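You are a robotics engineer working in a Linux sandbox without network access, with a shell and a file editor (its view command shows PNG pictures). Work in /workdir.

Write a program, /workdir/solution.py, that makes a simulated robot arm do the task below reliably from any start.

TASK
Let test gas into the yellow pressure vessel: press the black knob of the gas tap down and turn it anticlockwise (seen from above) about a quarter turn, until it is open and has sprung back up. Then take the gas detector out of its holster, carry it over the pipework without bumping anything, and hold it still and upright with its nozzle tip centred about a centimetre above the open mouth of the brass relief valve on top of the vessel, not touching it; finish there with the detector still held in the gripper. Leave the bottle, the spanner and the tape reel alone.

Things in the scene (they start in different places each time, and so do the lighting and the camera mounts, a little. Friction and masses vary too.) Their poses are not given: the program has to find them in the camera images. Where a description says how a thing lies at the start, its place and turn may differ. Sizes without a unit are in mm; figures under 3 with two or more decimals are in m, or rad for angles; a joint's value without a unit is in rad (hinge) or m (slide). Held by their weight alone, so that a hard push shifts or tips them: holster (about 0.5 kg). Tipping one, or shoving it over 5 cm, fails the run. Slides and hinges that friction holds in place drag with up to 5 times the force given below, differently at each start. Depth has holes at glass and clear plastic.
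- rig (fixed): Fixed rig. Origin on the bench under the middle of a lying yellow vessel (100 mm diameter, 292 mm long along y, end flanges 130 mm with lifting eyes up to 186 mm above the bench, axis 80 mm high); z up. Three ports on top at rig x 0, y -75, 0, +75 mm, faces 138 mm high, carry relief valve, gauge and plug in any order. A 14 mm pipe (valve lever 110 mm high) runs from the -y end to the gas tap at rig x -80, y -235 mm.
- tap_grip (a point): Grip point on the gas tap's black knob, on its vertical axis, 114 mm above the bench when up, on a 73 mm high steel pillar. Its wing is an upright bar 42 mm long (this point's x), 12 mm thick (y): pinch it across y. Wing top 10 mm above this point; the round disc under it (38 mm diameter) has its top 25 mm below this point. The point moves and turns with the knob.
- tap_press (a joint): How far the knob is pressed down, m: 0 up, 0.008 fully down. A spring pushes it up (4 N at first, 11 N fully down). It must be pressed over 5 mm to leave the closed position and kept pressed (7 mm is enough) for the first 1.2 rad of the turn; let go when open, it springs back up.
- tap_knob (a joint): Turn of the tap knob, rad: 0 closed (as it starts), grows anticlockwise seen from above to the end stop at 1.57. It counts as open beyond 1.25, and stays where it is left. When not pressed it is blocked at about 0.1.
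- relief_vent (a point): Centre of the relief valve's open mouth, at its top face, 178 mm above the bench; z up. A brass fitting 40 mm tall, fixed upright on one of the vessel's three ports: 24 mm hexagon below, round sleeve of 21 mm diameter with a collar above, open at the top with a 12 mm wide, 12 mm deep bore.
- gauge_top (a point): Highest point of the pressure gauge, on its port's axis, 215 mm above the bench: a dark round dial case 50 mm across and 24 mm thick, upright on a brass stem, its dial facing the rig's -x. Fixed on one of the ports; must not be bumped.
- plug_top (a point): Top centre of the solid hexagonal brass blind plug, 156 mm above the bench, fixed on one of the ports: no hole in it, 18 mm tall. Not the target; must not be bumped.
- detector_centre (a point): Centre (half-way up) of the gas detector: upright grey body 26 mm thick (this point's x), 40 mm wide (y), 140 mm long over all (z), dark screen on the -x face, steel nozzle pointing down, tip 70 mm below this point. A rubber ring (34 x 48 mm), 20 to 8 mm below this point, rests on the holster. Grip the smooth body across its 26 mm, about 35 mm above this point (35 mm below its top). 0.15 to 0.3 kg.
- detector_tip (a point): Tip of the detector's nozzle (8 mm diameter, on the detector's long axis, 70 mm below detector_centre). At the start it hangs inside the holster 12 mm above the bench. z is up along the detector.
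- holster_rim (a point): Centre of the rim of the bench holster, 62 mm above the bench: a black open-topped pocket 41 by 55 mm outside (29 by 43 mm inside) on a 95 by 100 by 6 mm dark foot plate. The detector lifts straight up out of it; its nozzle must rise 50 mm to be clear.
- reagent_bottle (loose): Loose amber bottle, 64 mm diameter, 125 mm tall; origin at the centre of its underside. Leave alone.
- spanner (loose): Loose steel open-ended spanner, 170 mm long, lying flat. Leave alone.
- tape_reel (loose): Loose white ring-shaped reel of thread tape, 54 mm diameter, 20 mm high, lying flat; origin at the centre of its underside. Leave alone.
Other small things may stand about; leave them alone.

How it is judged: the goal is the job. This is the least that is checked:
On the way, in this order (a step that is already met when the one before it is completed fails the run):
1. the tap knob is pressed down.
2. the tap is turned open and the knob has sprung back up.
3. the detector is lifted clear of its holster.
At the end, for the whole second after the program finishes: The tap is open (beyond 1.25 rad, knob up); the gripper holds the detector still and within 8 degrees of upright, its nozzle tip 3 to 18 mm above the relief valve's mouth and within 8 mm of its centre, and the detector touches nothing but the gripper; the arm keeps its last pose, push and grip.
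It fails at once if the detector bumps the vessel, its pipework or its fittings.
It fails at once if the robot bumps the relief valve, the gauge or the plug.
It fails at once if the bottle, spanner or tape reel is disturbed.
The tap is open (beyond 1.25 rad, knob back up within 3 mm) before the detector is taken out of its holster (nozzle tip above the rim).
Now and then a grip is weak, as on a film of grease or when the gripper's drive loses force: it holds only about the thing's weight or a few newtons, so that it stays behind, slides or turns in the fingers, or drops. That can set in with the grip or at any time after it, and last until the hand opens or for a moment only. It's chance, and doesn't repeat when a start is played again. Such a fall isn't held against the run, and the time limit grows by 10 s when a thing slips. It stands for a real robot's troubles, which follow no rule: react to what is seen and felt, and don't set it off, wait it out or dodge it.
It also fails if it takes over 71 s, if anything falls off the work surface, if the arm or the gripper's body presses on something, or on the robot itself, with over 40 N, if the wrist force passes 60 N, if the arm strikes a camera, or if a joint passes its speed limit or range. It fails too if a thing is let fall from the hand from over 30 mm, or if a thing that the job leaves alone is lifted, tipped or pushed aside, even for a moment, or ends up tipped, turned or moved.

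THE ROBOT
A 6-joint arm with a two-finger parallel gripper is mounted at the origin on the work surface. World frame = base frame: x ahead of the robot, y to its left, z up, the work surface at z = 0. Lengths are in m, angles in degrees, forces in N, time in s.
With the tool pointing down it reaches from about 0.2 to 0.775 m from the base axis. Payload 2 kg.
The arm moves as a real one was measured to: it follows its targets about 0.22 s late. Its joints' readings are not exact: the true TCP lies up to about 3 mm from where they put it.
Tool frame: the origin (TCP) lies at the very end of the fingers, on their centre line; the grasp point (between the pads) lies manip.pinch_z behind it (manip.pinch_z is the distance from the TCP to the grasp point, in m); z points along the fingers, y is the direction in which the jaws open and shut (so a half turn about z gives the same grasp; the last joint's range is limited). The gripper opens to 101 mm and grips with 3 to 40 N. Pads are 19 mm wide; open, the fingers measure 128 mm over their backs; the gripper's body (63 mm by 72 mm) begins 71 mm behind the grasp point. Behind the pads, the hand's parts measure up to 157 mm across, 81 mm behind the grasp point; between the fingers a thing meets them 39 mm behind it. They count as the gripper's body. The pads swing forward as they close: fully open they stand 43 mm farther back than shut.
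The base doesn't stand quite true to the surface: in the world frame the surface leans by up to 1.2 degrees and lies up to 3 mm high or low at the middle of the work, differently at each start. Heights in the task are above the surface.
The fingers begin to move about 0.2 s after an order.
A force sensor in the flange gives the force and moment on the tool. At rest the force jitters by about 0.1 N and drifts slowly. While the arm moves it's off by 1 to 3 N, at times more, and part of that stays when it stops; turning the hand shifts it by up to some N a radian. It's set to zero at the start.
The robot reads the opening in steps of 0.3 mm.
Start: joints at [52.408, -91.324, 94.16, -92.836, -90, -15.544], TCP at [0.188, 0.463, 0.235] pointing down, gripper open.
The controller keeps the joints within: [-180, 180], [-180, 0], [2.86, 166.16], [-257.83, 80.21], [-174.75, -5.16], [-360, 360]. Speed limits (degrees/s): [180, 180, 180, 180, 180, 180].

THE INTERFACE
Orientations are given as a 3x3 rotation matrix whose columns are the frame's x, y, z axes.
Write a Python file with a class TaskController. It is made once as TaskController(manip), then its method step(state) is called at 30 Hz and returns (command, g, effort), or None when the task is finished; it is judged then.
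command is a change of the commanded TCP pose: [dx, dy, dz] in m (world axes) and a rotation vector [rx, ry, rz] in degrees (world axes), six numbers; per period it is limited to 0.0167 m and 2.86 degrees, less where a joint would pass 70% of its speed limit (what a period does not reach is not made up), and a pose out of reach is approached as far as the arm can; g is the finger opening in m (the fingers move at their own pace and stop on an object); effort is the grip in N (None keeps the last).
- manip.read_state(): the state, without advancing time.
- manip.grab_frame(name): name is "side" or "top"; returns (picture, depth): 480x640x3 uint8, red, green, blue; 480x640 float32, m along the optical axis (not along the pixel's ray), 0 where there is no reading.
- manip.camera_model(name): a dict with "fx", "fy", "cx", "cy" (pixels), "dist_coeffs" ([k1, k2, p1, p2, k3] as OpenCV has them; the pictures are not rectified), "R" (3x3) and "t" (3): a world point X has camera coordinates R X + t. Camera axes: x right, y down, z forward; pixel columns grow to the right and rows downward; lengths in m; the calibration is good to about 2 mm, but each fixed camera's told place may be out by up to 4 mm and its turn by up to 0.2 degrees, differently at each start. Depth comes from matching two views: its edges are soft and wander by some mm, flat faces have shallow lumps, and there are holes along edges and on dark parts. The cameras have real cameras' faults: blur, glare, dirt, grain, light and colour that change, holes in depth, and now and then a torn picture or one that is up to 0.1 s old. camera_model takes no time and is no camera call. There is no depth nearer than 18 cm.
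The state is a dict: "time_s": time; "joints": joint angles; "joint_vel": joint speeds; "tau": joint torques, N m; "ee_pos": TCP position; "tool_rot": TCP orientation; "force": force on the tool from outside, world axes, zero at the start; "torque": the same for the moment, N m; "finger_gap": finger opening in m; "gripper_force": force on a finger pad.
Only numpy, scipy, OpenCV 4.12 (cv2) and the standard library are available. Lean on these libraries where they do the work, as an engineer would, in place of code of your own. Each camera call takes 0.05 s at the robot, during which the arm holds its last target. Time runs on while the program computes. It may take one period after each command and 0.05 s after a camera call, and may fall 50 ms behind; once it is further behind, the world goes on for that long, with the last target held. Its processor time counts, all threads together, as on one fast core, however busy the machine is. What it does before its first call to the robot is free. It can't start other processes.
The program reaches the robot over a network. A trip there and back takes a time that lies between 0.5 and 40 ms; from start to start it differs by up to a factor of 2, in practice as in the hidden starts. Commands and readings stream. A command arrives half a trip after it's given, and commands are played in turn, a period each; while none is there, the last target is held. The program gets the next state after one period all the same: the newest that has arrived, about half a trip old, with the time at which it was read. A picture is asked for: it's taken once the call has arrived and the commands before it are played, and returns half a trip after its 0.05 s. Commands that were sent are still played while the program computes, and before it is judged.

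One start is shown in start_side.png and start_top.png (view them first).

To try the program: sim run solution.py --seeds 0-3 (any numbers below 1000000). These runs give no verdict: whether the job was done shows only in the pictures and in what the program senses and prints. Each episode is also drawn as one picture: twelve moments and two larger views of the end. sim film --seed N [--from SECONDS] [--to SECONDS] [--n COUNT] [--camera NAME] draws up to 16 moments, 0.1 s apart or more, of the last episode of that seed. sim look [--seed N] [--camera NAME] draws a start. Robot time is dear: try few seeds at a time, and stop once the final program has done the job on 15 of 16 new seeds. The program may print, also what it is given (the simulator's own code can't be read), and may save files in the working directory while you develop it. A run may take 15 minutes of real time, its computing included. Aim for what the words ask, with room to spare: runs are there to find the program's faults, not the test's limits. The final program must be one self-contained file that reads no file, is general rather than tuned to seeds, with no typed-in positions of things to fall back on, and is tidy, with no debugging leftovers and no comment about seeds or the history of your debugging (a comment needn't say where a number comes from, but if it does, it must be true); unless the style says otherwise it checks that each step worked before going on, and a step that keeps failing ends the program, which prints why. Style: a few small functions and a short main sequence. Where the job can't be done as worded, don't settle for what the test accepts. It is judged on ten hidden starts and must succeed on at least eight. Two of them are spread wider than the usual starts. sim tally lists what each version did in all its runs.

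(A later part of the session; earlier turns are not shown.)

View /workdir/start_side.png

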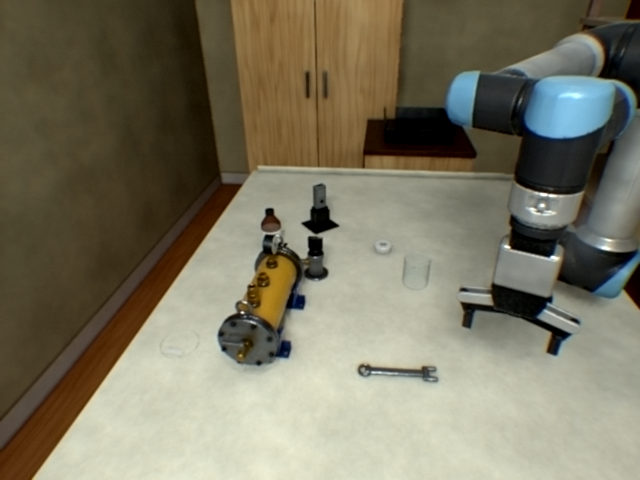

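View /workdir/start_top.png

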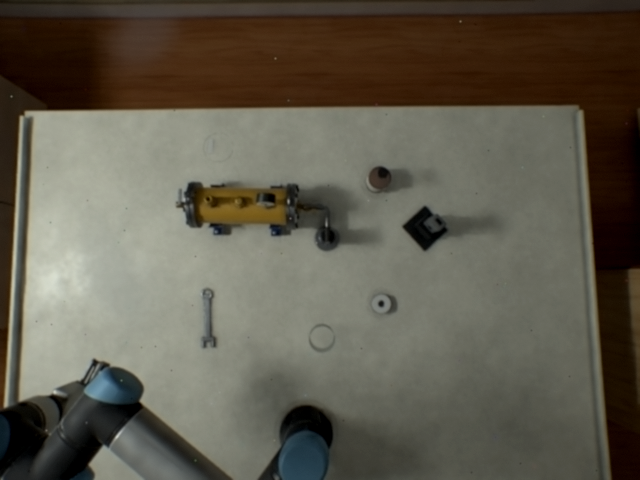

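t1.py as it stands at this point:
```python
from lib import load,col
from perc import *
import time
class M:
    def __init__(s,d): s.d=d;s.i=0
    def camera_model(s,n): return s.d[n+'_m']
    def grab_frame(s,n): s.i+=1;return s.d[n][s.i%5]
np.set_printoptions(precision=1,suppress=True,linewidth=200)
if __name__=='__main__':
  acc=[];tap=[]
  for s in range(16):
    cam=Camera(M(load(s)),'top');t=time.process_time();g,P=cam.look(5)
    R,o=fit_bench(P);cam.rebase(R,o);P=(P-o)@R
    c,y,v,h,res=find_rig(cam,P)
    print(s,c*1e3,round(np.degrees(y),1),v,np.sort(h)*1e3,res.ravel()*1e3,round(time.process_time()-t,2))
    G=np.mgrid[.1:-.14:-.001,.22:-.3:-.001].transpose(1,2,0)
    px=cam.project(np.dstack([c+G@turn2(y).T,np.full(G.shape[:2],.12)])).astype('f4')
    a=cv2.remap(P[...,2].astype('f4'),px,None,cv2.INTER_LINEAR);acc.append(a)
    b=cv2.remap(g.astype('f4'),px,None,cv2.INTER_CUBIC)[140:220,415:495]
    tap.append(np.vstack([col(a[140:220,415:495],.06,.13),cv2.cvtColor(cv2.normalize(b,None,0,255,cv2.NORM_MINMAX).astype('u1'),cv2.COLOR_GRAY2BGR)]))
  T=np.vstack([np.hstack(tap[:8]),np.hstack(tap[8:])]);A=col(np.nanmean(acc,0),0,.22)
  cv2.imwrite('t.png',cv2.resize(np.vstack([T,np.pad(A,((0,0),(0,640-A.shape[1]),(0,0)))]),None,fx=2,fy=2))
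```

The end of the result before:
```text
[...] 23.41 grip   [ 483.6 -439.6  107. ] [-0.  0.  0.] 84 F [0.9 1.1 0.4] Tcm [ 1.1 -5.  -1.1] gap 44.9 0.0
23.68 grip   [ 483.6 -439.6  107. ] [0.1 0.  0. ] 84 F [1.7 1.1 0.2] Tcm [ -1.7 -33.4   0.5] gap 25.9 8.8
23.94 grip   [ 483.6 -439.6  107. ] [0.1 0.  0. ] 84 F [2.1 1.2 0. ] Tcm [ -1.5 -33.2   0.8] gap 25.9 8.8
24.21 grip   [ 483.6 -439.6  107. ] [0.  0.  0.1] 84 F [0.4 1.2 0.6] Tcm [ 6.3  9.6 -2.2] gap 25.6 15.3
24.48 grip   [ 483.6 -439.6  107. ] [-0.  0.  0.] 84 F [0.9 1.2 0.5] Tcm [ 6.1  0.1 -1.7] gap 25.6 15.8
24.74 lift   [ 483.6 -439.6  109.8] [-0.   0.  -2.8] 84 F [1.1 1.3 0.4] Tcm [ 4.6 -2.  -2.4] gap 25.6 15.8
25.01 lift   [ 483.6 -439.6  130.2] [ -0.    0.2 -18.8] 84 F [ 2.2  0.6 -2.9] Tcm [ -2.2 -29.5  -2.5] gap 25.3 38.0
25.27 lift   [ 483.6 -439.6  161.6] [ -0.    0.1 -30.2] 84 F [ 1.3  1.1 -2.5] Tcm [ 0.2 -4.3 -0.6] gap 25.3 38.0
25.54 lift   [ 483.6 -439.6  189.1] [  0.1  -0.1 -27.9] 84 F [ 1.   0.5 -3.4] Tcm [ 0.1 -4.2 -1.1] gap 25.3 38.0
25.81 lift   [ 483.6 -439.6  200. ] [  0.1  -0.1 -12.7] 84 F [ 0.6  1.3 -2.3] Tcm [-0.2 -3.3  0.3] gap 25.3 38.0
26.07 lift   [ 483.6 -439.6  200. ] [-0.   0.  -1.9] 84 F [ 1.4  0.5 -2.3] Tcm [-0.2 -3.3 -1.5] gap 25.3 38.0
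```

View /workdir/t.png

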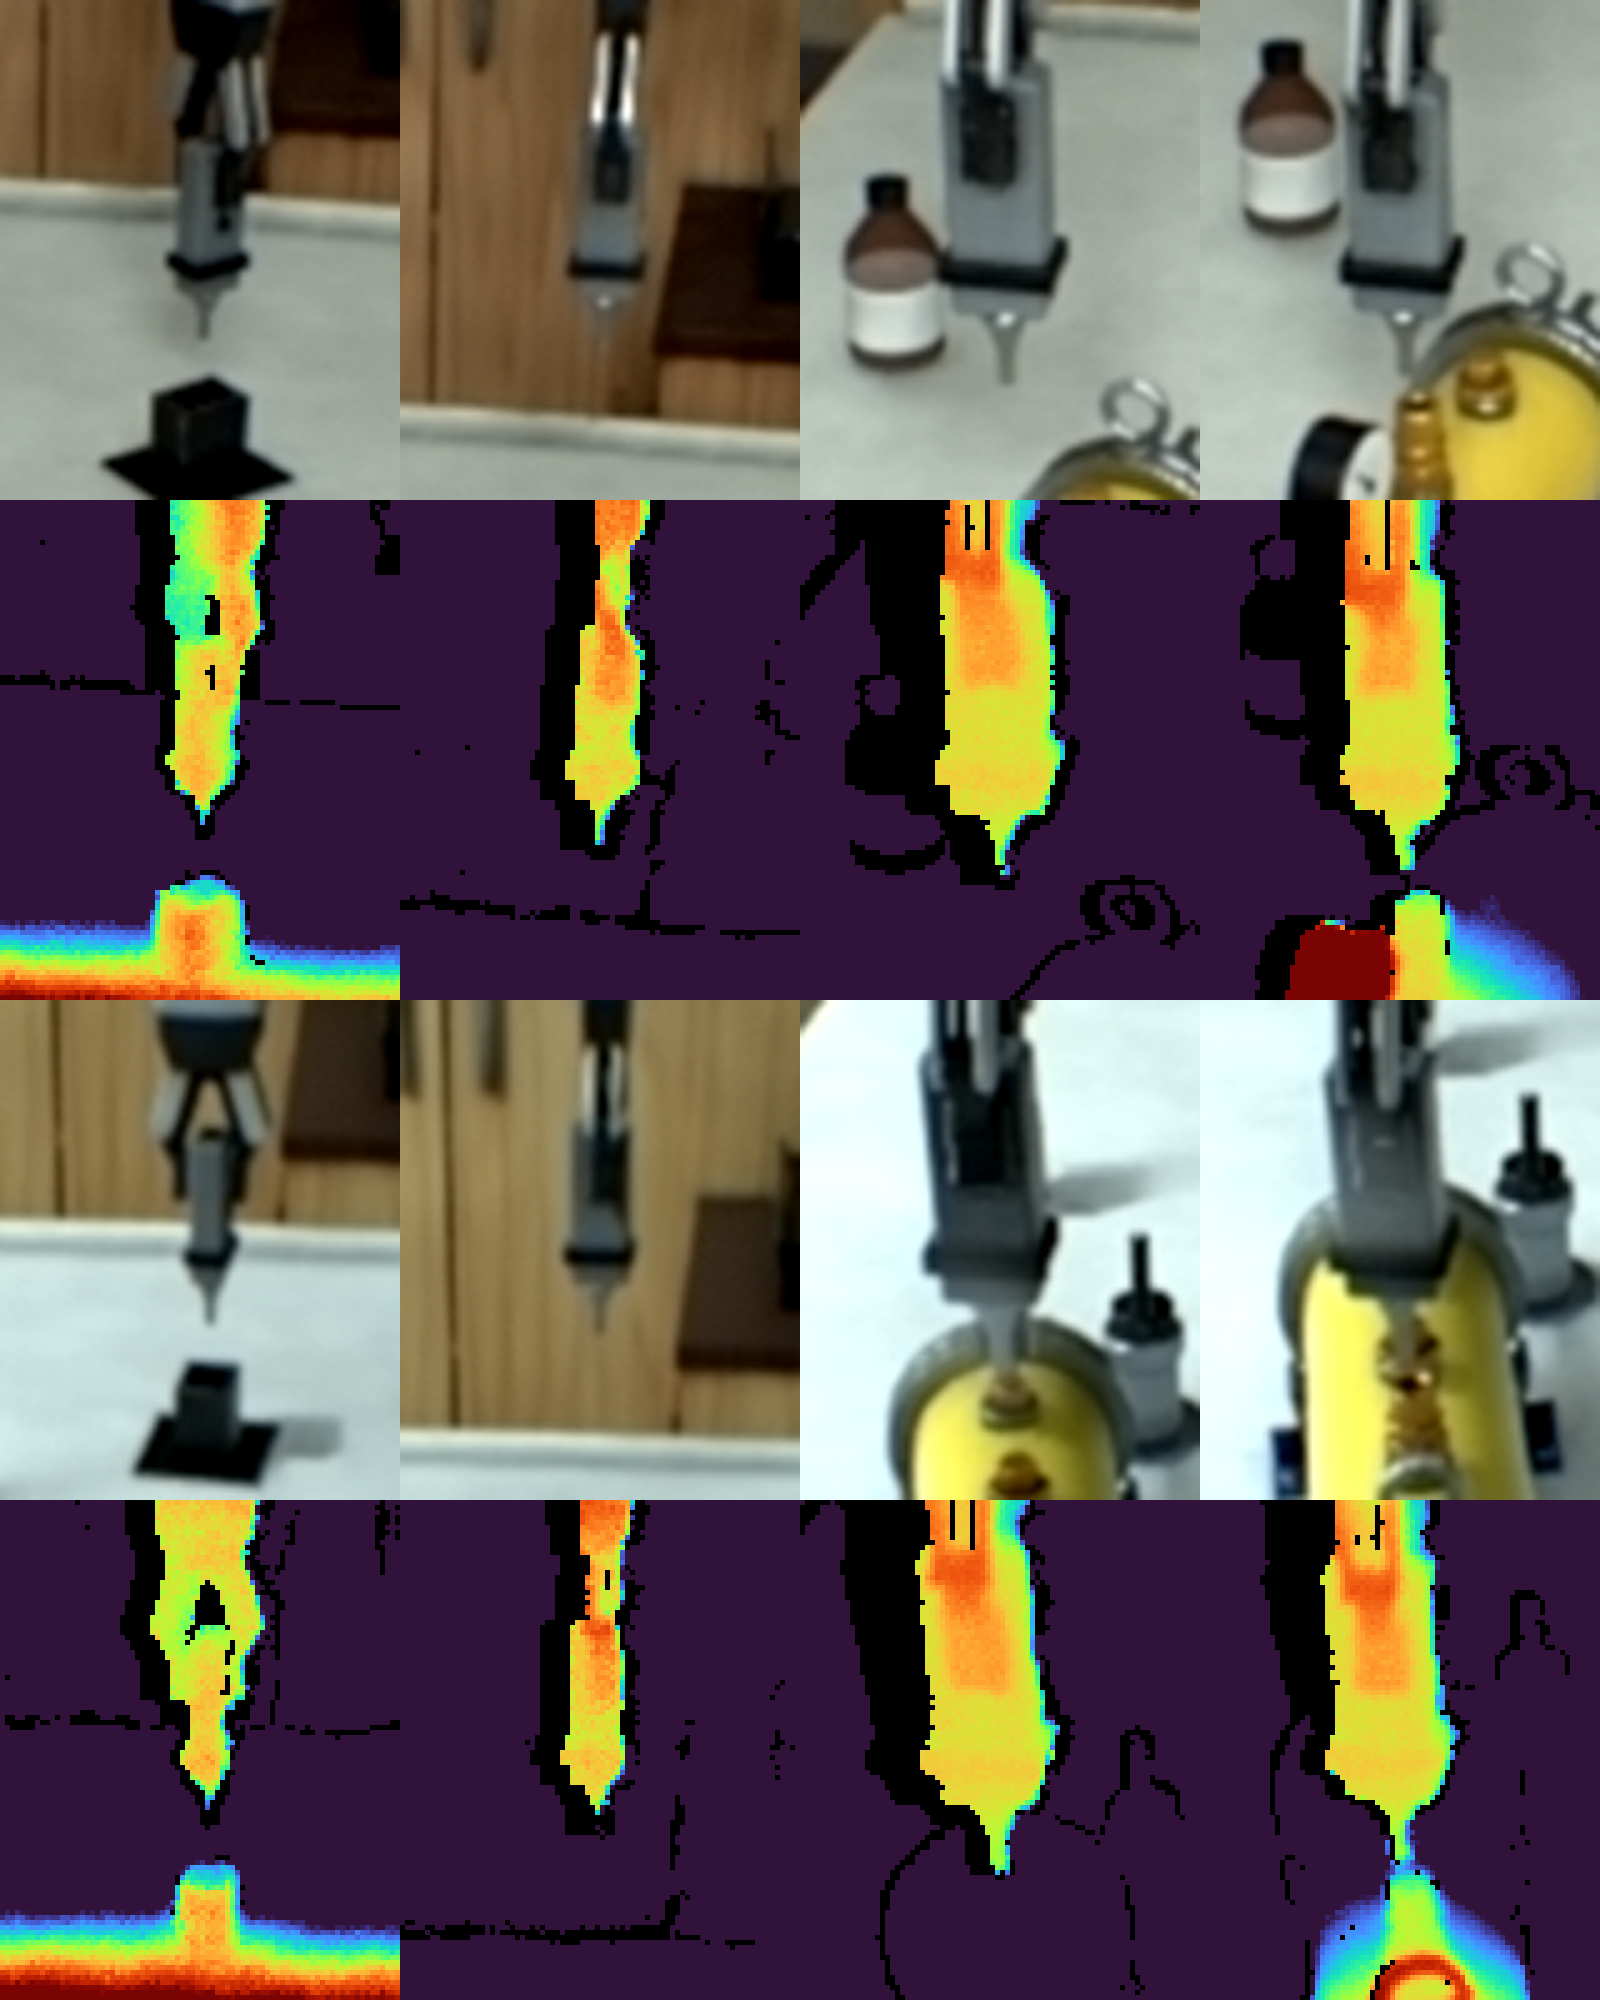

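```bash
cd /workdir; cat >> perc.py <<'E'

def vessel_distance(p):
    """Signed distance of rig-frame points from the vessel's shell and flanges."""
    radial, along = np.hypot(p[:, 0], p[:, 2] - 0.08), np.abs(p[:, 1])
    shell = np.maximum(radial - 0.05, along - 0.146)
    flange = np.maximum(radial - 0.065, np.abs(along - 0.135) - 0.011)
    return np.minimum(shell, flange)

def register(cloud, centre, yaw):
    rot = Rotation.from_euler("z", yaw).as_matrix()
    depth = cloud[..., 1].astype(np.float32)
    smooth = np.abs(depth - cv2.blur(depth, (5, 5))) < 0.002
    p = (cloud[smooth] - [*centre, 0]) @ rot
    p = p[(np.abs(vessel_distance(p)) < 0.02) & (p[:, 2] > 0.05)]
    shift = np.zeros(3)
    for scale in (0.004, 0.0015):
        shift = least_squares(lambda s: vessel_distance(p + s), shift, loss="cauchy", f_scale=scale, x_scale=0.001).x
    return rot @ shift, len(p), np.median(np.abs(vessel_distance(p+shift)))
E
cat > t3.py <<'E'
from t1 import *
ims=[]
for s in range(16):
    m=M(load(s));cam=Camera(m,'top');g,P=cam.look(5)
    R,o=fit_bench(P);cam.rebase(R,o);P=(P-o)@R
    c,y,v,h,res=find_rig(cam,P);t=time.process_time()
    sd=Camera(m,'side');sd.rebase(R,o);g,Q=sd.look(3);sh,n,r=register(Q,c,y);sd.origin=sd.origin+sh
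    print(s,sh*1e3,n,round(r*1e3,2),time.process_time()-t)
    vent=np.r_[c+turn2(y)@[0,v],.178]
    u0=sd.project(vent[None])[0].round().astype(int)-20
    im=np.mean([f[0] for f in m.d['side']],0)[u0[1]:u0[1]+40,u0[0]:u0[0]+40,::-1]
    im=cv2.resize((255*(im/im.max())**.8).astype('u1'),None,fx=9,fy=9,interpolation=cv2.INTER_CUBIC)
    a=np.linspace(0,6.3,14)
    for q in sd.project(vent+.0105*np.c_[np.cos(a),np.sin(a),0*a]): cv2.circle(im,tuple(((q-u0+.5)*9).astype(int)),1,(255,0,255),-1)
    ims.append(im)
cv2.imwrite('t.png',np.vstack([np.hstack(ims[i:i+4]) for i in range(0,16,4)]))
E
OMP_NUM_THREADS=1 python3 t3.py
```

View /workdir/t.png

```text
0 [0. 0. 0.] 0 nan 0.11758965900000007
1 [0. 0. 0.] 0 nan 0.12837290600000006
2 [0. 0. 0.] 0 nan 0.09758938399999995
3 [0. 0. 0.] 0 nan 0.08928135199999998
4 [0. 0. 0.] 0 nan 0.08862440900000035
5 [0. 0. 0.] 0 nan 0.08903828300000072
6 [0. 0. 0.] 0 nan 0.08652595900000026
7 [0. 0. 0.] 0 nan 0.08472390000000019
8 [0. 0. 0.] 0 nan 0.08682718100000031
9 [0. 0. 0.] 0 nan 0.09157015300000015
10 [0. 0. 0.] 0 nan 0.08747846599999942
11 [0. 0. 0.] 0 nan 0.08796594000000013
12 [0. 0. 0.] 0 nan 0.0898688080000003
13 [0. 0. 0.] 0 nan 0.09232428099999979
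14 [0. 0. 0.] 0 nan 0.08605377499999989
15 [0. 0. 0.] 0 nan 0.08557760699999939
numpy/_core/fromnumeric.py:3860: RuntimeWarning: Mean of empty slice.
  return _methods._mean(a, axis=axis, dtype=dtype,
numpy/_core/_methods.py:144: RuntimeWarning: invalid value encountered in scalar divide
  ret = ret.dtype.type(ret / rcount)
```

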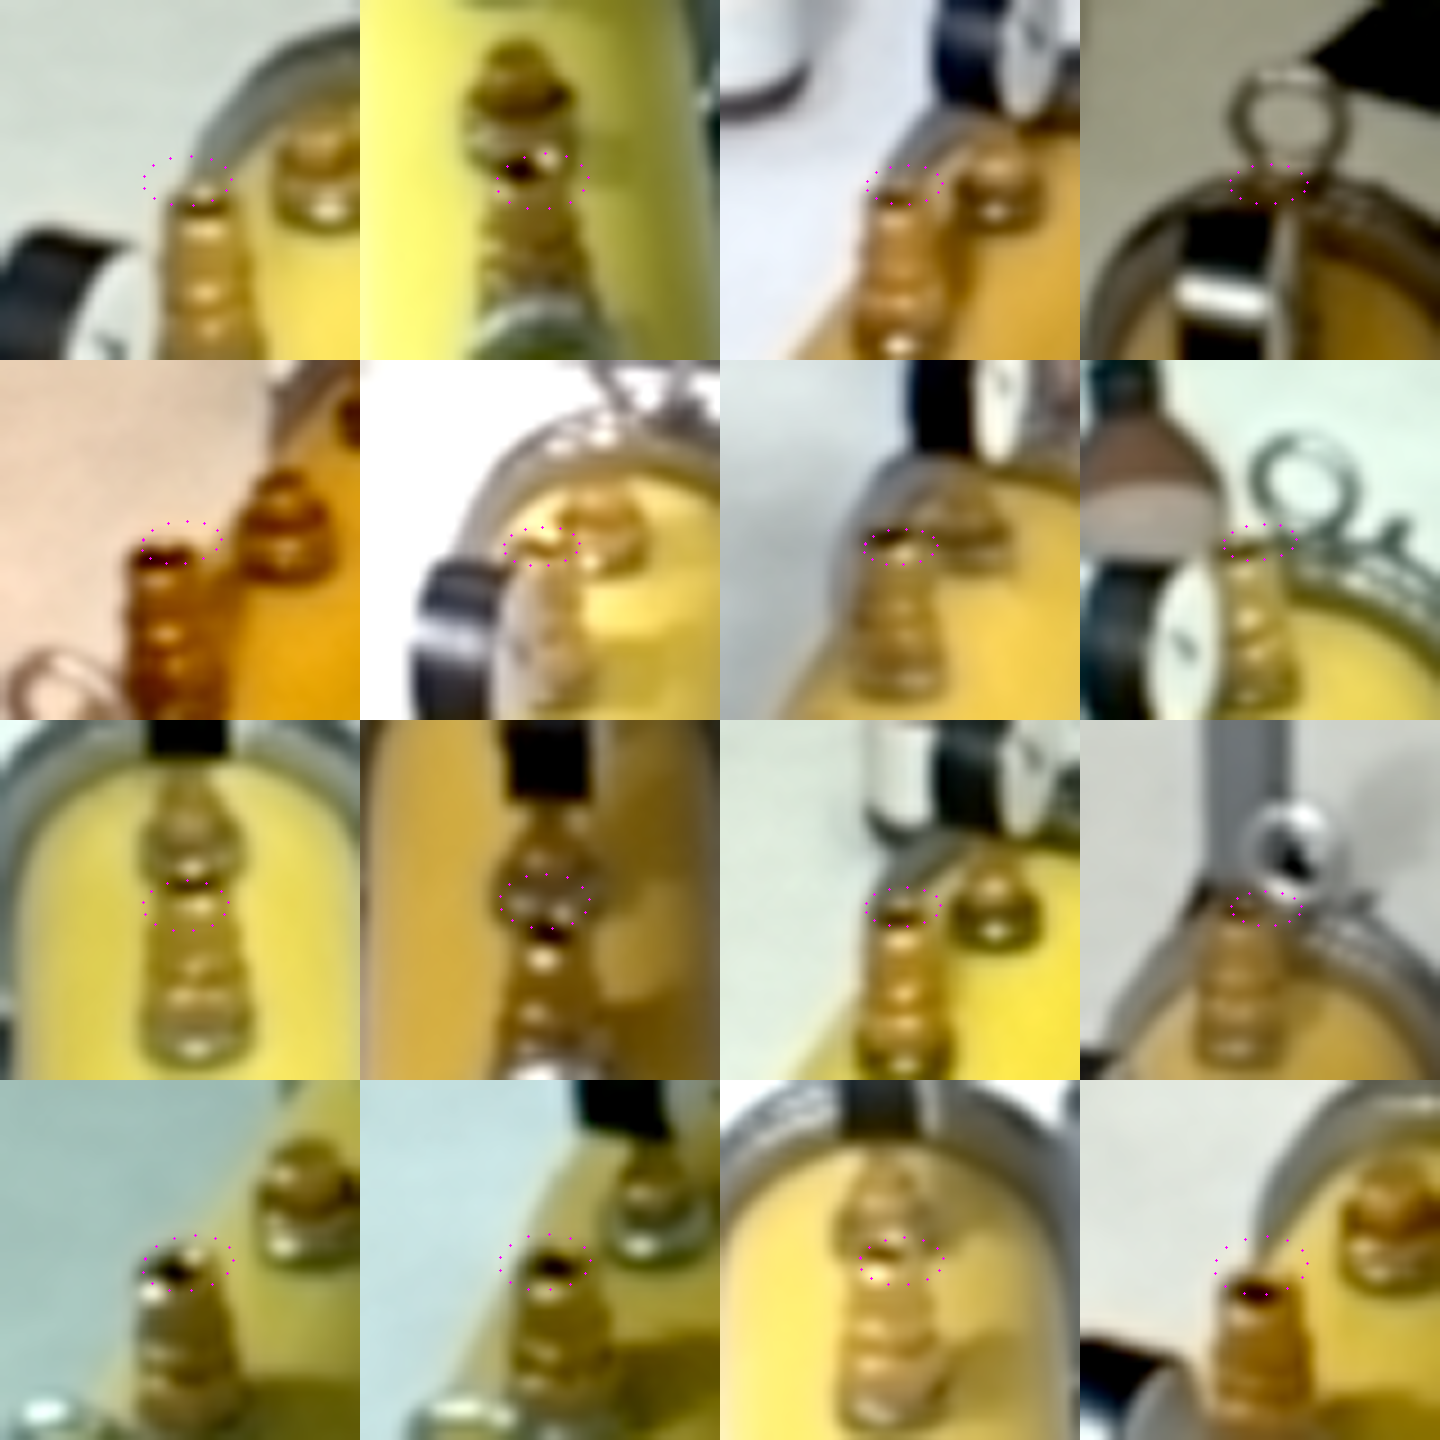

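```bash
cd /workdir; sed -i 's/depth = cloud\[..., 1\].astype(np.float32)/depth = np.nan_to_num(cloud[..., 1], nan=9.0)/' perc.py; OMP_NUM_THREADS=1 python3 t3.py
```

View /workdir/t.png

```text
0 [ 3.6 -1.5  5.1] 4048 1.06 0.12717412500000003
1 [-4.6  4.7 -0.6] 3070 1.09 0.12788768799999994
2 [-3.6 -2.1  1.7] 2548 1.3 0.1474997629999999
3 [-0.  -5.4 -0.9] 2849 1.05 0.1220235220000001
4 [-7.2 -1.9  3.3] 2591 1.29 0.12213495500000038
5 [-2.6 -0.3 -2.1] 2278 1.13 0.1297652760000001
6 [-0.5 -4.4 -4.9] 2260 1.13 0.12173530200000027
7 [-5.5 -3.3  0.5] 2824 1.3 0.1256470639999998
8 [ 1.4  2.1 -6.3] 3254 1.16 0.12315485199999987
9 [ 2.9  1.5 11.3] 2700 1.08 0.12455105800000066
10 [-1.4 -4.6 -1. ] 2526 1.26 0.11451063000000072
11 [-9.3  0.4  1.1] 2248 1.19 0.11476604699999982
12 [-1.8 -2.5 -1.1] 3845 1.2 0.11794386700000015
13 [ 2.5 -2.3 -2.7] 3426 1.11 0.12526990499999968
14 [-4.5  0.1 -2.2] 3075 1.04 0.12216853900000046
15 [-1.8 -0.7  5.6] 4908 1.07 0.12530851300000023
```

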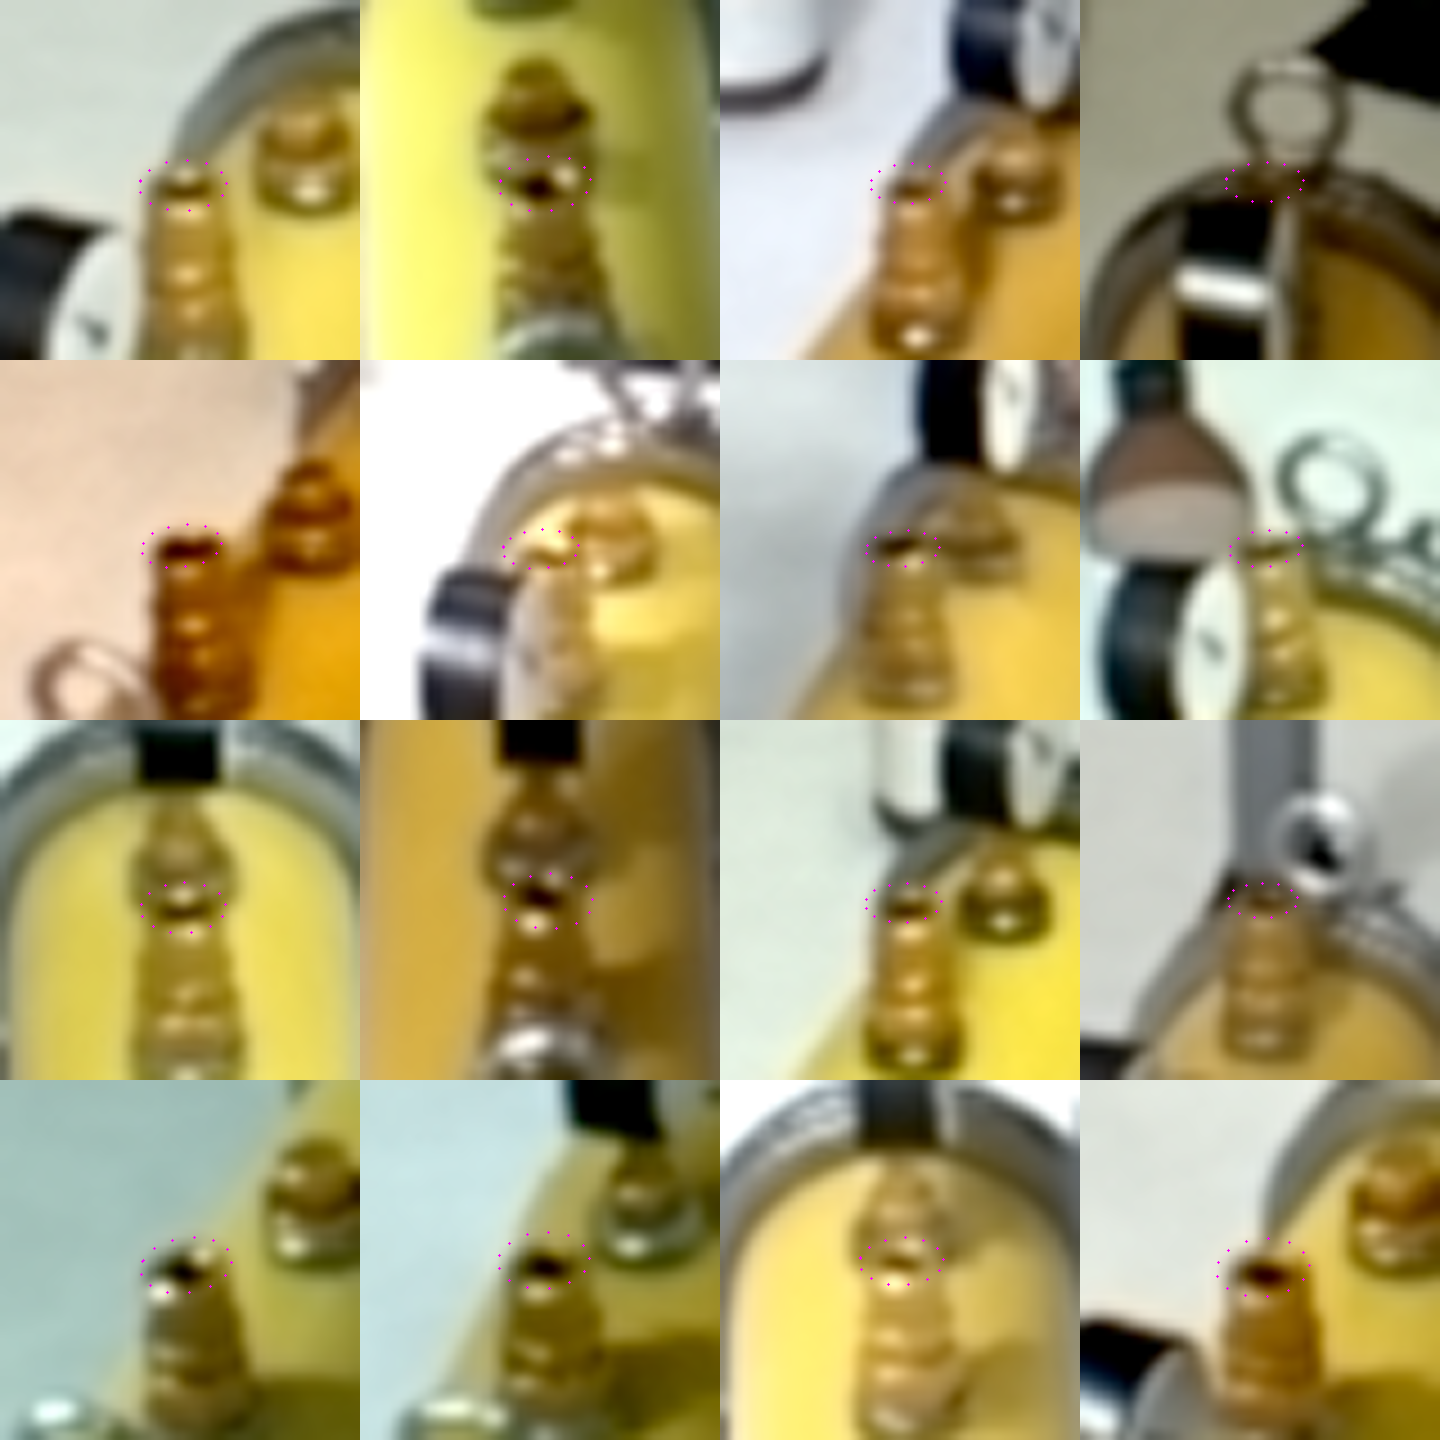

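```bash
cd /workdir; cat > solution.py <<'E'
"""Open the gas tap, then hold the gas detector's nozzle over the relief valve.

All poses are in the bench frame: the robot's frame levelled to the bench as the top
camera sees it, and shifted to agree with what the fingers feel at the tap.
Lengths are in m and angles in rad. Steps that move the arm are generators of commands.
"""
from collections import deque, namedtuple

import cv2
import numpy as np
from scipy import ndimage, optimize
from scipy.spatial.transform import Rotation

PERIOD = 1 / 30
UP = np.array([0.0, 0.0, 1.0])

# The rig, in its own frame.
PORTS_Y = np.array([-0.075, 0.0, 0.075])
GAUGE_TOP, VENT_TOP, PLUG_TOP = 0.215, 0.178, 0.156
TAP_XY = np.array([-0.080, -0.235])
WING_TOP, WING_THICKNESS, DISC_TOP, KNOB_TRAVEL = 0.124, 0.012, 0.089, 0.008

# The detector; the heights are those in the holster.
DETECTOR_TOP, DETECTOR_TIP, DETECTOR_THICKNESS = 0.152, 0.012, 0.026

# The arm.
PAD_WIDTH = 0.019
SENSOR_TO_PADS = 0.315
SIDEWAYS_STIFFNESS = 6000.0  # N/m
LIGHT_GRIP, FIRM_GRIP = 8.0, 40.0  # N

# The plan; heights are those of the TCP.
WING_GRIP_Z, DETECTOR_GRIP_Z, CLEAR_Z, TRAVEL_Z, CARRY_Z = 0.102, 0.103, 0.20, 0.27, 0.355
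PRESS_FORCE = 16.0  # N
TAP_TURN = 1.52
NOZZLE_GAP = 0.0105
TRIES = 4

Rig = namedtuple("Rig", "centre yaw tap vent")
Place = namedtuple("Place", "xy yaw")


class Failure(Exception):
    """The job cannot go on."""


class Slip(Exception):
    """The detector is no longer held properly."""


def turn2(angle):
    return np.array([[np.cos(angle), -np.sin(angle)], [np.sin(angle), np.cos(angle)]])


def pointing_down(yaw):
    """Tool orientation with the fingers down and the tool's x axis at the given yaw."""
    return Rotation.from_euler("xz", [np.pi, yaw])


# ---------------------------------------------------------------- seeing

class Camera:
    """A fixed depth camera."""

    def __init__(self, manip, name):
        self.manip, self.name = manip, name
        model = manip.camera_model(name)
        self.K = np.array([[model["fx"], 0, model["cx"]], [0, model["fy"], model["cy"]], [0, 0, 1]])
        self.dist = np.asarray(model["dist_coeffs"], float)
        self.R = np.asarray(model["R"], float)
        self.origin = -self.R.T @ model["t"]
        pixels = np.mgrid[:480, :640][::-1].reshape(2, -1).T.astype(np.float32)
        flat = cv2.undistortPoints(pixels[:, None], self.K, self.dist).reshape(480, 640, 2)
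        self.rays = np.dstack([flat, np.ones((480, 640))]) @ self.R

    def rebase(self, level, origin):
        """Work in the frame with the given axes and origin from now on."""
        self.R, self.origin, self.rays = self.R @ level, (self.origin - origin) @ level, self.rays @ level

    def look(self):
        """Grey picture and point cloud (NaN in holes), each the median of three frames."""
        pictures, depths = zip(*(self.manip.grab_frame(self.name) for _ in range(3)))
        grey = np.median([cv2.cvtColor(p, cv2.COLOR_RGB2GRAY) for p in pictures], axis=0)
        depth = np.median(depths, axis=0)
        return grey, self.origin + self.rays * np.where(depth > 0, depth, np.nan)[..., None]

    def sample(self, image, points):
        """The image's values where the points appear in it."""
        local = ((points - self.origin) @ self.R.T).reshape(-1, 3)
        u, v = cv2.projectPoints(local, np.zeros(3), np.zeros(3), self.K, self.dist)[0][:, 0].T
        return ndimage.map_coordinates(image, [v, u], order=1).reshape(points.shape[:-1])

    def on_level(self, mask, height):
        """Where the masked pixels' rays meet a level plane."""
        rays = self.rays[mask]
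        return self.origin[:2] + rays[:, :2] * (height - self.origin[2]) / rays[:, 2:]


def maximise(score, starts, step):
    """Polish the best of the starts; returns the parameters and their score."""
    start = max(starts, key=score)
    simplex = start + np.eye(len(start) + 1, len(start)) * step
    fit = optimize.minimize(lambda q: -score(q), start, method="Nelder-Mead",
                            options=dict(initial_simplex=simplex, xatol=2e-4, fatol=1e-3))
    return fit.x, -fit.fun


def fit_bench(cloud):
    """Axes and origin of a frame that lies on the bench."""
    p = cloud[::4, ::4].reshape(-1, 3)
    p = p[(np.abs(p[:, 2]) < 0.03) & (np.hypot(p[:, 0], p[:, 1]) < 0.85) & (p[:, 0] > 0.15)]
    basis = np.c_[p[:, :2], np.ones(len(p))]
    keep = np.ones(len(p), bool)
    for tolerance in (0.012, 0.006, 0.004, 0.004):
        plane = np.linalg.lstsq(basis[keep], p[keep, 2], rcond=None)[0]
        keep = np.abs(basis @ plane - p[:, 2]) < tolerance
    return Rotation.from_rotvec([plane[1], -plane[0], 0]).as_matrix(), plane[2] * UP


def match_rig(cloud):
    """Rough centre and yaw of the rig, from its outline in plan."""
    cell, corner, half = 0.006, np.array([-0.1, -1.0]), 52
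    p = cloud[(cloud[..., 2] > 0.07) & (cloud[..., 2] < 0.23)]
    counts = np.histogram2d(*((p[:, :2] - corner) / cell).T, bins=(np.arange(215), np.arange(335)))[0]
    plan = (counts > 0).astype(np.float32)
    grid = np.mgrid[-half:half + 1, -half:half + 1].transpose(1, 2, 0) * cell
    matches = []
    for yaw in np.radians(np.arange(-180, 180, 4)):
        local = grid @ turn2(yaw)
        x, y = np.abs(local).transpose(2, 0, 1)
        shape = np.where((x < 0.05) & (y < 0.15), 1.0, -1.0 * ((x < 0.1) & (y < 0.2)))
        shape[np.linalg.norm(local - TAP_XY, axis=2) < 0.02] = 3.0
        _, score, _, place = cv2.minMaxLoc(cv2.matchTemplate(plan, shape.astype(np.float32), cv2.TM_CCORR))
        matches.append((score / shape[shape > 0].sum(), place[::-1], yaw))
    score, place, yaw = max(matches)
    if score < 0.5:
        raise Failure("the rig is not in view")
    return corner + (np.array(place) + half + 0.5) * cell, yaw


def summit(camera, cloud, xy, radius, band=0.02, level=0.0):
    """Height of the highest thing near xy, and the centre of its top band, taken to lie at `level`."""
    around = np.hypot(cloud[..., 0] - xy[0], cloud[..., 1] - xy[1]) < radius
    heights = cloud[around][:, 2]
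    if len(heights) < 20:
        raise Failure("a part of the rig gives no depth")
    peak = np.sort(heights)[-10:].mean()
    weights = np.clip(2 * (heights - peak + band) / band, 0, 1)
    return peak, np.average(camera.on_level(around, level), axis=0, weights=weights)


def find_rig(camera, cloud):
    """Tell the fittings apart by height, and fit the rig to their tops and the tap's."""
    centre, yaw = match_rig(cloud)
    tops = [(0.022, 0.013, PLUG_TOP - 0.004), (0.022, 0.022, VENT_TOP - 0.008),
            (0.040, 0.045, GAUGE_TOP - 0.018), (0.032, 0.022, WING_TOP - 0.006)]
    for _ in range(3):
        heights = [summit(camera, cloud, centre + turn2(yaw) @ [0, y], 0.02)[0] for y in PORTS_Y]
        model = np.vstack([np.c_[np.zeros(3), PORTS_Y[np.argsort(heights)]], TAP_XY])
        seen = [summit(camera, cloud, centre + turn2(yaw) @ xy, *top)[1] for xy, top in zip(model, tops)]
        fit = optimize.least_squares(lambda q: (q[:2] + model @ turn2(q[2]).T - seen).ravel(), [*centre, yaw])
        centre, yaw = fit.x[:2], fit.x[2]
    if np.abs(fit.fun).max() > 0.006 or np.abs(np.sort(heights) - [PLUG_TOP, VENT_TOP, GAUGE_TOP]).max() > 0.016:
        raise Failure("the fittings and the tap do not match the rig's description")
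    return Rig(centre, yaw, centre + turn2(yaw) @ TAP_XY, np.r_[centre + turn2(yaw) @ model[1], VENT_TOP])


def vessel_distance(p):
    """Signed distance of points in the rig's frame from the vessel's shell and flanges."""
    radial, along = np.hypot(p[:, 0], p[:, 2] - 0.08), np.abs(p[:, 1])
    shell = np.maximum(radial - 0.05, along - 0.146)
    flanges = np.maximum(radial - 0.065, np.abs(along - 0.135) - 0.011)
    return np.minimum(shell, flanges)


def align_to_rig(camera, rig):
    """Correct the camera's told place so that it sees the vessel where the rig was found."""
    cloud = camera.look()[1]
    ranges = np.nan_to_num(np.linalg.norm(cloud - camera.origin, axis=2))
    smooth = np.abs(ranges - cv2.blur(ranges, (5, 5))) < 0.002
    axes = Rotation.from_euler("z", rig.yaw).as_matrix()
    p = (cloud[smooth] - [*rig.centre, 0]) @ axes
    p = p[(np.abs(vessel_distance(p)) < 0.02) & (p[:, 2] > 0.05)]
    if len(p) < 300:
        raise Failure(f"the {camera.name} camera does not see the vessel")
    shift = np.zeros(3)
    for scale in (0.004, 0.0015):
        shift = optimize.least_squares(lambda s: vessel_distance(p + s), shift,
                                       loss="cauchy", f_scale=scale, x_scale=0.001).x
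    camera.origin = camera.origin + axes @ shift


def fit_foot_plate(camera, grey, xy, yaw):
    """Place of the holster's dark foot plate near a guess, and the contrast along its edges."""
    edge = np.c_[np.ones(15), np.linspace(-0.85, 0.85, 15)]
    square = np.concatenate([edge @ turn2(k * np.pi / 2) for k in range(4)])
    outwards = 0.003 * np.trunc(square * 1.001)
    outlines = square * [0.0475, 0.05] + [outwards, -outwards]
    shade = ndimage.gaussian_filter(np.sqrt(grey / np.median(grey)), 0.7)

    def contrast(q):
        outside, inside = camera.sample(shade, np.dstack([q[:2] + outlines @ turn2(q[2]).T, np.full((2, 60), 0.005)]))
        return np.mean(outside - inside)

    starts = [np.array([xy[0] + dx, xy[1] + dy, yaw + turn]) for turn in np.arange(-0.6, 0.61, 0.06)
              for dx in (-0.004, 0, 0.004) for dy in (-0.004, 0, 0.004)]
    q, score = maximise(contrast, starts, [0.002, 0.002, 0.03])
    return score, Place(q[:2], q[2])


def find_holstered_detector(camera, grey, cloud, rig):
    """A small top at the detector's height that stands on a dark plate; its yaw is that of its x axis."""
    local = np.abs((cloud[..., :2] - rig.centre) @ turn2(rig.yaw))
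    on_rig = (local[..., 0] < 0.075) & (local[..., 1] < 0.19)
    labels = ndimage.label((cloud[..., 2] > DETECTOR_TOP - 0.016) & ~on_rig)[0]
    sizes = np.bincount(labels.ravel())
    found = []
    for label in np.flatnonzero((sizes > 40) & (sizes < 400)):
        mask = labels == label
        if abs(np.median(cloud[mask][:, 2]) - DETECTOR_TOP) < 0.012:
            top = camera.on_level(mask, DETECTOR_TOP - 0.008)
            x, y = np.linalg.eigh(np.cov(top.T))[1][:, 0]
            found.append(fit_foot_plate(camera, grey, top.mean(axis=0), np.arctan(y / x)))
    score, place = max(found, key=lambda f: f[0], default=(0, None))
    if score < 0.05:
        raise Failure("no detector stands in the holster")
    return place


def find_held_detector(camera, hand):
    """Nozzle tip and orientation of the detector between jaws that close towards the camera.

    The flat pads let it slide and turn only in their own plane. Its outline in depth
    and its dark rubber ring are matched in that plane.
    """
    grey, cloud = camera.look()
    view = camera.origin - hand.pos
    jaws = hand.rot.as_matrix()[:, 1]
    front = jaws * np.sign(jaws @ view)
    across = np.cross(UP, front)
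    plan = np.mgrid[-100:101:2, -160:41:2].transpose(1, 2, 0) / 1000
    face = hand.pos + front * DETECTOR_THICKNESS / 2 + plan @ [across, UP]
    solid = camera.sample(1.0 * (np.abs((cloud - hand.pos) @ front - 0.008) < 0.028), face)
    shade = camera.sample(np.log(grey + 10), face)
    solid, shade = ndimage.gaussian_filter(solid, 1.0), ndimage.gaussian_filter(shade, 0.5)

    # Pairs of points (across, up from the tip) on either side of an edge of the front face.
    sides = [[(s * 0.017, z), (s * 0.023, z)] for s in (-1, 1) for z in np.r_[0.035:0.046:3j, 0.068:0.11:9j]]
    bottom = [[(x, 0.033), (x, 0.027)] for x in (-0.017, -0.015, -0.013, 0.013, 0.015, 0.017)]
    outline = np.array(sides + bottom)
    ring = np.array([[(x, 0.0545 + s * 0.009), (x, 0.0545 + s * 0.003)]
                     for s in (-1, 1) for x in np.linspace(-0.014, 0.014, 6)])
    length = DETECTOR_GRIP_Z - DETECTOR_TIP

    def step_in(image, pairs, q):
        points = (pairs - [0, length]) @ turn2(q[2]).T + q[:2]
        values = ndimage.map_coordinates(image, ((points - plan[0, 0]) / 0.002).T, order=1)
        return np.mean(values[0] - values[1])

    def match(q):
        return step_in(solid, outline, q) + 0.3 * np.tanh(step_in(shade, ring, q))

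    starts = np.mgrid[-0.012:0.013:0.004, -0.048:0.009:0.004, -0.6:0.61:0.1].reshape(3, -1).T
    q, score = maximise(match, starts, [0.002, 0.002, 0.04])
    if score < 0.3:
        raise Slip("the detector is not seen upright in the hand")
    tip = hand.pos + (q[:2] - turn2(q[2]) @ [0, length]) @ [across, UP]
    print("held", np.round(q * [1e3, 1e3, 57.3], 1), round(score, 2), round(step_in(solid, outline, q), 2), round(step_in(shade, ring, q), 2))
    return tip, Rotation.from_rotvec(q[2] * np.cross(across, UP))


# ---------------------------------------------------------------- moving

class Hand:
    """The commanded tool pose and the latest readings, in the bench frame."""

    def __init__(self, states, level, origin):
        self.states, self.level, self.origin = states, level, origin
        self.opening, self.effort, self.holding = self.gap, LIGHT_GRIP, False
        self.pos, self.rot = self.measured_pose()

    @property
    def gap(self):
        return self.states[-1]["finger_gap"]

    def measured_pose(self):
        state = self.states[-1]
        return (state["ee_pos"] - self.origin) @ self.level, Rotation.from_matrix(self.level.T @ state["tool_rot"])

    def load(self):
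        """Force on the pads (x, y, z) and twist about z. The sideways part is taken from
        the moment, which turning the hand disturbs far less than it does the force."""
        force, moment = np.mean([[s["force"], s["torque"]] for s in self.states], axis=0) @ self.level
        return np.array([-moment[1] / SENSOR_TO_PADS, moment[0] / SENSOR_TO_PADS, force[2], moment[2]])

    def shift_frame(self, offset):
        self.origin, self.pos = self.origin + self.level @ offset, self.pos - offset

    def command(self, pos, rot):
        if self.holding and self.gap < DETECTOR_THICKNESS - 0.006:
            raise Slip("the detector has left the fingers")
        change = [self.level @ (pos - self.pos), self.level @ (rot * self.rot.inv()).as_rotvec(degrees=True)]
        self.pos, self.rot = pos, rot
        return np.concatenate(change), self.opening, self.effort

    def wait(self, seconds):
        for _ in range(round(seconds / PERIOD)):
            yield self.command(self.pos, self.rot)

    def grip(self, opening, effort, seconds):
        self.opening, self.effort = opening, effort
        yield from self.wait(seconds)

    def glide(self, pos, rot=None, speed=0.35):
        """Move the target along a straight line, starting and stopping smoothly."""
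        start, start_rot = self.pos, self.rot
        travel = np.asarray(pos) - start
        turn = np.zeros(3) if rot is None else (rot * start_rot.inv()).as_rotvec()
        distance = np.linalg.norm(travel)
        seconds = max(0.2, 2 * np.sqrt(distance), np.pi / 2 * max(distance / speed, np.linalg.norm(turn) / 1.35))
        for phase in np.linspace(0, np.pi, int(seconds / PERIOD) + 2)[1:]:
            share = (1 - np.cos(phase)) / 2
            yield self.command(start + share * travel, Rotation.from_rotvec(share * turn) * start_rot)

    def go(self, pos, rot=None, speed=0.35):
        """Move through free space and make sure of having arrived."""
        rot = self.rot if rot is None else rot
        for _ in range(TRIES):
            yield from self.glide(pos, rot, speed)
            yield from self.wait(0.6)
            at, at_rot = self.measured_pose()
            if np.linalg.norm(at - pos) < 0.0015 and (at_rot * rot.inv()).magnitude() < 0.015:
                return
            yield from self.wait(0.3)
            self.pos, self.rot = self.measured_pose()
        raise Failure(f"the arm does not get to {np.round(pos, 3)}")


# ---------------------------------------------------------------- the tap

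def feel_wing(hand):
    """Pinch the wing lightly and give way until it lies midway between the jaws.

    Returns the jaws' direction in plan and the wing's place along it.
    """
    rest, jaws = hand.load(), hand.rot.as_matrix()[:2, 1]
    yield from hand.grip(0.0, LIGHT_GRIP, 0.45 + 8 * (hand.gap - WING_THICKNESS))
    for _ in range(2 * TRIES):
        push, slack = (hand.load() - rest)[:2] @ jaws, max(hand.gap - WING_THICKNESS, 0)
        error = push / SIDEWAYS_STIFFNESS + np.tanh(push / 3) * slack / 2
        if abs(error) < 0.0006:
            if abs(hand.gap - WING_THICKNESS) > 0.004:
                raise Failure("the tap's wing is not between the fingers")
            return jaws, hand.pos[:2] @ jaws + error
        yield from hand.glide(hand.pos + np.r_[jaws * error, 0])
        yield from hand.wait(0.45)
    raise Failure("the fingers do not centre on the tap's wing")


def press_knob(hand):
    """Push the knob's disc to its stop with the fingertips, one on each side of the wing."""
    yield from hand.grip(WING_THICKNESS + 0.004, LIGHT_GRIP, 0.5)
    rest = hand.load()
    while (push := (hand.load() - rest)[2]) < PRESS_FORCE - 2:
        if hand.pos[2] < DISC_TOP - KNOB_TRAVEL - 0.015:
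            raise Failure("the tap's knob does not reach its stop")
        yield hand.command(hand.pos - UP * np.interp(push, [2, 9], [0.013, 0.003]) * PERIOD, hand.rot)
    hand.opening, hand.effort = 0.0, FIRM_GRIP
    for _ in range(27):
        excess = (hand.load() - rest)[2] - PRESS_FORCE
        yield hand.command(hand.pos + UP * excess * 0.00015 * PERIOD, hand.rot)
    return rest


def turn_knob(hand, rest, start, goal):
    """Turn the pressed knob, giving way sideways; returns the yaw that the wing has reached."""
    for yaw in np.r_[np.arange(start, goal, 0.55 * PERIOD), np.full(15, goal)]:
        load = hand.load() - rest
        if hand.gap > WING_THICKNESS + 0.004 or abs(load[3]) > 1.2:
            break
        yield hand.command(hand.pos + np.r_[np.clip(0.0005 * load[:2], -0.008, 0.008), 0] * PERIOD, pointing_down(yaw))
    else:
        return goal - max(hand.gap - WING_THICKNESS, 0) / PAD_WIDTH
    yield from hand.wait(0.4)
    turned = (hand.measured_pose()[1] * pointing_down(start).inv()).as_rotvec()[2]
    return start + max(turned - max(hand.gap - WING_THICKNESS, 0) / PAD_WIDTH, 0)


def release_knob(hand):
    """Let the knob up; returns whether its spring kept it against the fingertips nearly to the top."""
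    bottom = hand.pos
    yield from hand.grip(max(hand.gap, WING_THICKNESS) + 0.005, LIGHT_GRIP, 0.3)
    yield from hand.glide(bottom + UP * (KNOB_TRAVEL - 0.0015))
    yield from hand.wait(0.6)
    touching = hand.load()[2]
    yield from hand.glide(bottom + UP * (KNOB_TRAVEL + 0.012))
    yield from hand.wait(0.6)
    return touching - hand.load()[2] > 2.0


def open_tap(hand, rig):
    """Press and turn the knob. As it is fixed to the rig, what the fingers feel of it
    also takes the camera's and the arm's errors out of the bench frame."""
    hand.opening = 0.045
    yield from hand.glide([*hand.pos[:2], TRAVEL_Z])
    yield from hand.glide([*rig.tap, TRAVEL_Z], pointing_down(rig.yaw))
    yield from hand.go([*rig.tap, WING_GRIP_Z], speed=0.2)
    shut = yield from feel_wing(hand)
    wing = rig.yaw
    for _ in range(TRIES):
        rest = yield from press_knob(hand)
        stop_z = hand.pos[2]
        wing = yield from turn_knob(hand, rest, wing, rig.yaw + TAP_TURN)
        sprung = yield from release_knob(hand)
        if sprung and wing - rig.yaw > TAP_TURN - 0.12:
            break
        print(f"The tap is not yet open and up (turned {wing - rig.yaw:.2f} rad); trying again.")
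        yield from hand.go(hand.pos, pointing_down(wing))
        yield from feel_wing(hand)
    else:
        raise Failure("the tap does not open and spring back up")
    opened = yield from feel_wing(hand)
    axis = np.linalg.solve([shut[0], opened[0]], [shut[1], opened[1]])
    offset = np.r_[axis - rig.tap, stop_z + 0.001 - (DISC_TOP - KNOB_TRAVEL)]
    print("offset", np.round(offset * 1e3, 1), round(wing - rig.yaw, 2), hand.gap)
    hand.shift_frame(offset)
    yield from hand.grip(0.05, LIGHT_GRIP, 0.4)
    yield from hand.glide([*hand.pos[:2], CLEAR_Z])


# ---------------------------------------------------------------- the detector

def take_detector(hand, holster):
    """Grip the detector across its thickness and lift it straight out."""
    hand.opening = 0.05
    yield from hand.glide([*holster.xy, CLEAR_Z], pointing_down(holster.yaw + np.pi / 2))
    yield from hand.wait(0.2)
    yield from hand.go([*holster.xy, DETECTOR_GRIP_Z], speed=0.15)
    yield from hand.grip(0.0, FIRM_GRIP, 0.8)
    if abs(hand.gap - DETECTOR_THICKNESS) > 0.004:
        raise Slip("the fingers have not closed on the detector")
    hand.holding = True
    yield from hand.glide([*holster.xy, CLEAR_Z], speed=0.15)


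def facing(camera, xy):
    """Tool orientation, fingers down, whose jaws close along the camera's line of sight."""
    x, y = camera.origin[:2] - xy
    return pointing_down(np.arctan2(y, x) + np.pi / 2)


def present_detector(hand, camera, rig):
    """Carry the detector high over the pipework and lower its nozzle over the relief valve."""
    start = hand.pos[:2] * min(1, 0.62 / np.linalg.norm(hand.pos[:2]))
    yield from hand.go([*start, CARRY_Z], facing(camera, start))
    find_held_detector(camera, hand)
    yield from hand.go([*rig.vent[:2], CARRY_Z], facing(camera, rig.vent[:2]))
    find_held_detector(camera, hand)
    yield from hand.go(rig.vent + UP * (NOZZLE_GAP + DETECTOR_GRIP_Z - DETECTOR_TIP), speed=0.1)
    find_held_detector(camera, hand)


class TaskController:
    def __init__(self, manip):
        self.top, self.side = Camera(manip, "top"), Camera(manip, "side")
        self.states = deque(maxlen=3)
        self.commands = self.run()

    def step(self, state):
        self.states.append(state)
        try:
            return next(self.commands, None)
        except (Failure, Slip) as reason:
            print(f"Stopped: {reason}.")
            return None

    def run(self):
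        level, origin = fit_bench(self.top.look()[1])
        self.top.rebase(level, origin)
        self.side.rebase(level, origin)
        grey, cloud = self.top.look()
        rig = find_rig(self.top, cloud)
        holster = find_holstered_detector(self.top, grey, cloud, rig)
        align_to_rig(self.side, rig)
        hand = Hand(self.states, level, origin)
        yield from open_tap(hand, rig)
        yield from take_detector(hand, holster)
        yield from present_detector(hand, self.side, rig)
E
cat > hook.py <<'E'

# ---- development logging
import pickle as _pk, time as _tm
_Base = TaskController
class _Tap:
    def __init__(s, m): s.m = m; s.frames = []; s.t = 0
    def camera_model(s, n): return s.m.camera_model(n)
    def grab_frame(s, n):
        f = s.m.grab_frame(n); s.frames.append((s.t, n, f)); return f
_H = []
_hi = Hand.__init__
def _init(s, *a): _hi(s, *a); _H.append(s)
Hand.__init__ = _init
class TaskController(_Base):
    def __init__(s, m):
        s.px = _Tap(m); super().__init__(s.px); s.log = []
    def step(s, st):
        s.px.t = len(s.log)
        c = super().step(st)
        g = s.commands; names = []; rig = None
        while g is not None and g.gi_frame is not None:
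            names.append(g.gi_code.co_name); s.rig = g.gi_frame.f_locals.get('rig', getattr(s, 'rig', None)); g = g.gi_yieldfrom
        h = _H[0] if _H else None
        if h:
            if 'inject' in globals() and c is not None: c = inject(c, st, names, h)
            s.log.append(('/'.join(names[1:]), st, h.pos.copy(), h.rot.as_matrix(), h.load(), h.origin.copy()))
        if c is None:
            fn = 'data/r_%d.pkl' % (_tm.time_ns() // 1000 % 10**11)
            print('log', fn)
            _pk.dump(dict(log=s.log, frames=s.px.frames, level=h and h.level, rig=tuple(getattr(s, 'rig', None) or ()), side=(s.side.R, s.side.origin), models={n: s.px.camera_model(n) for n in ('top', 'side')}), open(fn, 'wb'))
        return c
E
cat > t4.py <<'E'
from t1 import M,load
from solution import *
import time
np.set_printoptions(precision=1,suppress=True,linewidth=200)
for s in range(16):
    m=M(load(s));top=Camera(m,'top');t=time.process_time();R,o=fit_bench(top.look()[1]);top.rebase(R,o);g,P=top.look()
    rig=find_rig(top,P);h=find_holstered_detector(top,g,P,rig);t=time.process_time()-t
    G=np.mgrid[-12:12.1:.5,-16:16.1:.5].transpose(1,2,0)/1e3
    a=top.sample(g,np.dstack([h.xy+G@turn2(h.yaw).T,np.full(G.shape[:2],.152)]))
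    b=cv2.blur(a,(36,16));b[:12]=b[-12:]=999;b[:,:18]=b[:,-18:]=999;i=np.unravel_index(b.argmin(),b.shape)
    print(s,rig.vent*1e3,h.xy*1e3,round(np.degrees(h.yaw),1),round(fit_foot_plate(top,g,*h)[0],2),'mark',G[i]*1e3,round(t,2))
E
OMP_NUM_THREADS=1 python3 t4.py
```

```text
0 [571.7 205.6 178. ] [ 465.2 -361.4] -46.4 0.28 mark [0.5 0. ] 1.13
1 [562.6 274.8 178. ] [ 483.7 -439.3] -4.4 0.3 mark [ 1.  -0.5] 1.03
2 [619.8  77.5 178. ] [ 553.9 -300.1] -5.3 0.43 mark [1.  0.5] 1.05
3 [545.9  92.4 178. ] [ 556.3 -313. ] -20.0 0.35 mark [0.5 0. ] 1.04
4 [681.1 103.5 178. ] [ 513.7 -475.5] -3.9 0.37 mark [0.5 0. ] 0.86
5 [543.2  61.4 178. ] [ 568.9 -418.1] -4.8 0.29 mark [ 0.5 -0.5] 0.6
6 [679.9  13.8 178. ] [ 359.4 -256.9] 26.7 0.33 mark [ 0.  -0.5] 0.83
7 [641.9  12.1 178. ] [ 515.6 -249.3] -14.2 0.43 mark [1.  0.5] 0.89
8 [543.2 197.5 178. ] [ 564.6 -247.3] 27.2 0.52 mark [0.5 0. ] 1.03
9 [522.  252.8 178. ] [ 551.9 -361.6] -25.8 0.27 mark [0.5 0.5] 0.97
10 [634.9  73.4 178. ] [ 372.  -347.7] 18.7 0.27 mark [ 0. -1.] 1.06
11 [502.1 -51.  178. ] [ 525.4 -269.3] -7.5 0.19 mark [1. 0.] 0.94
12 [631.2 293.4 178. ] [ 472.5 -319.3] 33.6 0.33 mark [0. 0.] 1.06
13 [562.2 264.5 178. ] [ 449.9 -344.5] 31.0 0.31 mark [0. 0.] 0.96
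14 [552.2 162.2 178. ] [ 475.5 -307.3] 41.3 0.39 mark [0. 0.] 1.05
15 [576.3 293.5 178. ] [ 467.  -444.4] 35.8 0.32 mark [0. 0.] 0.81
```

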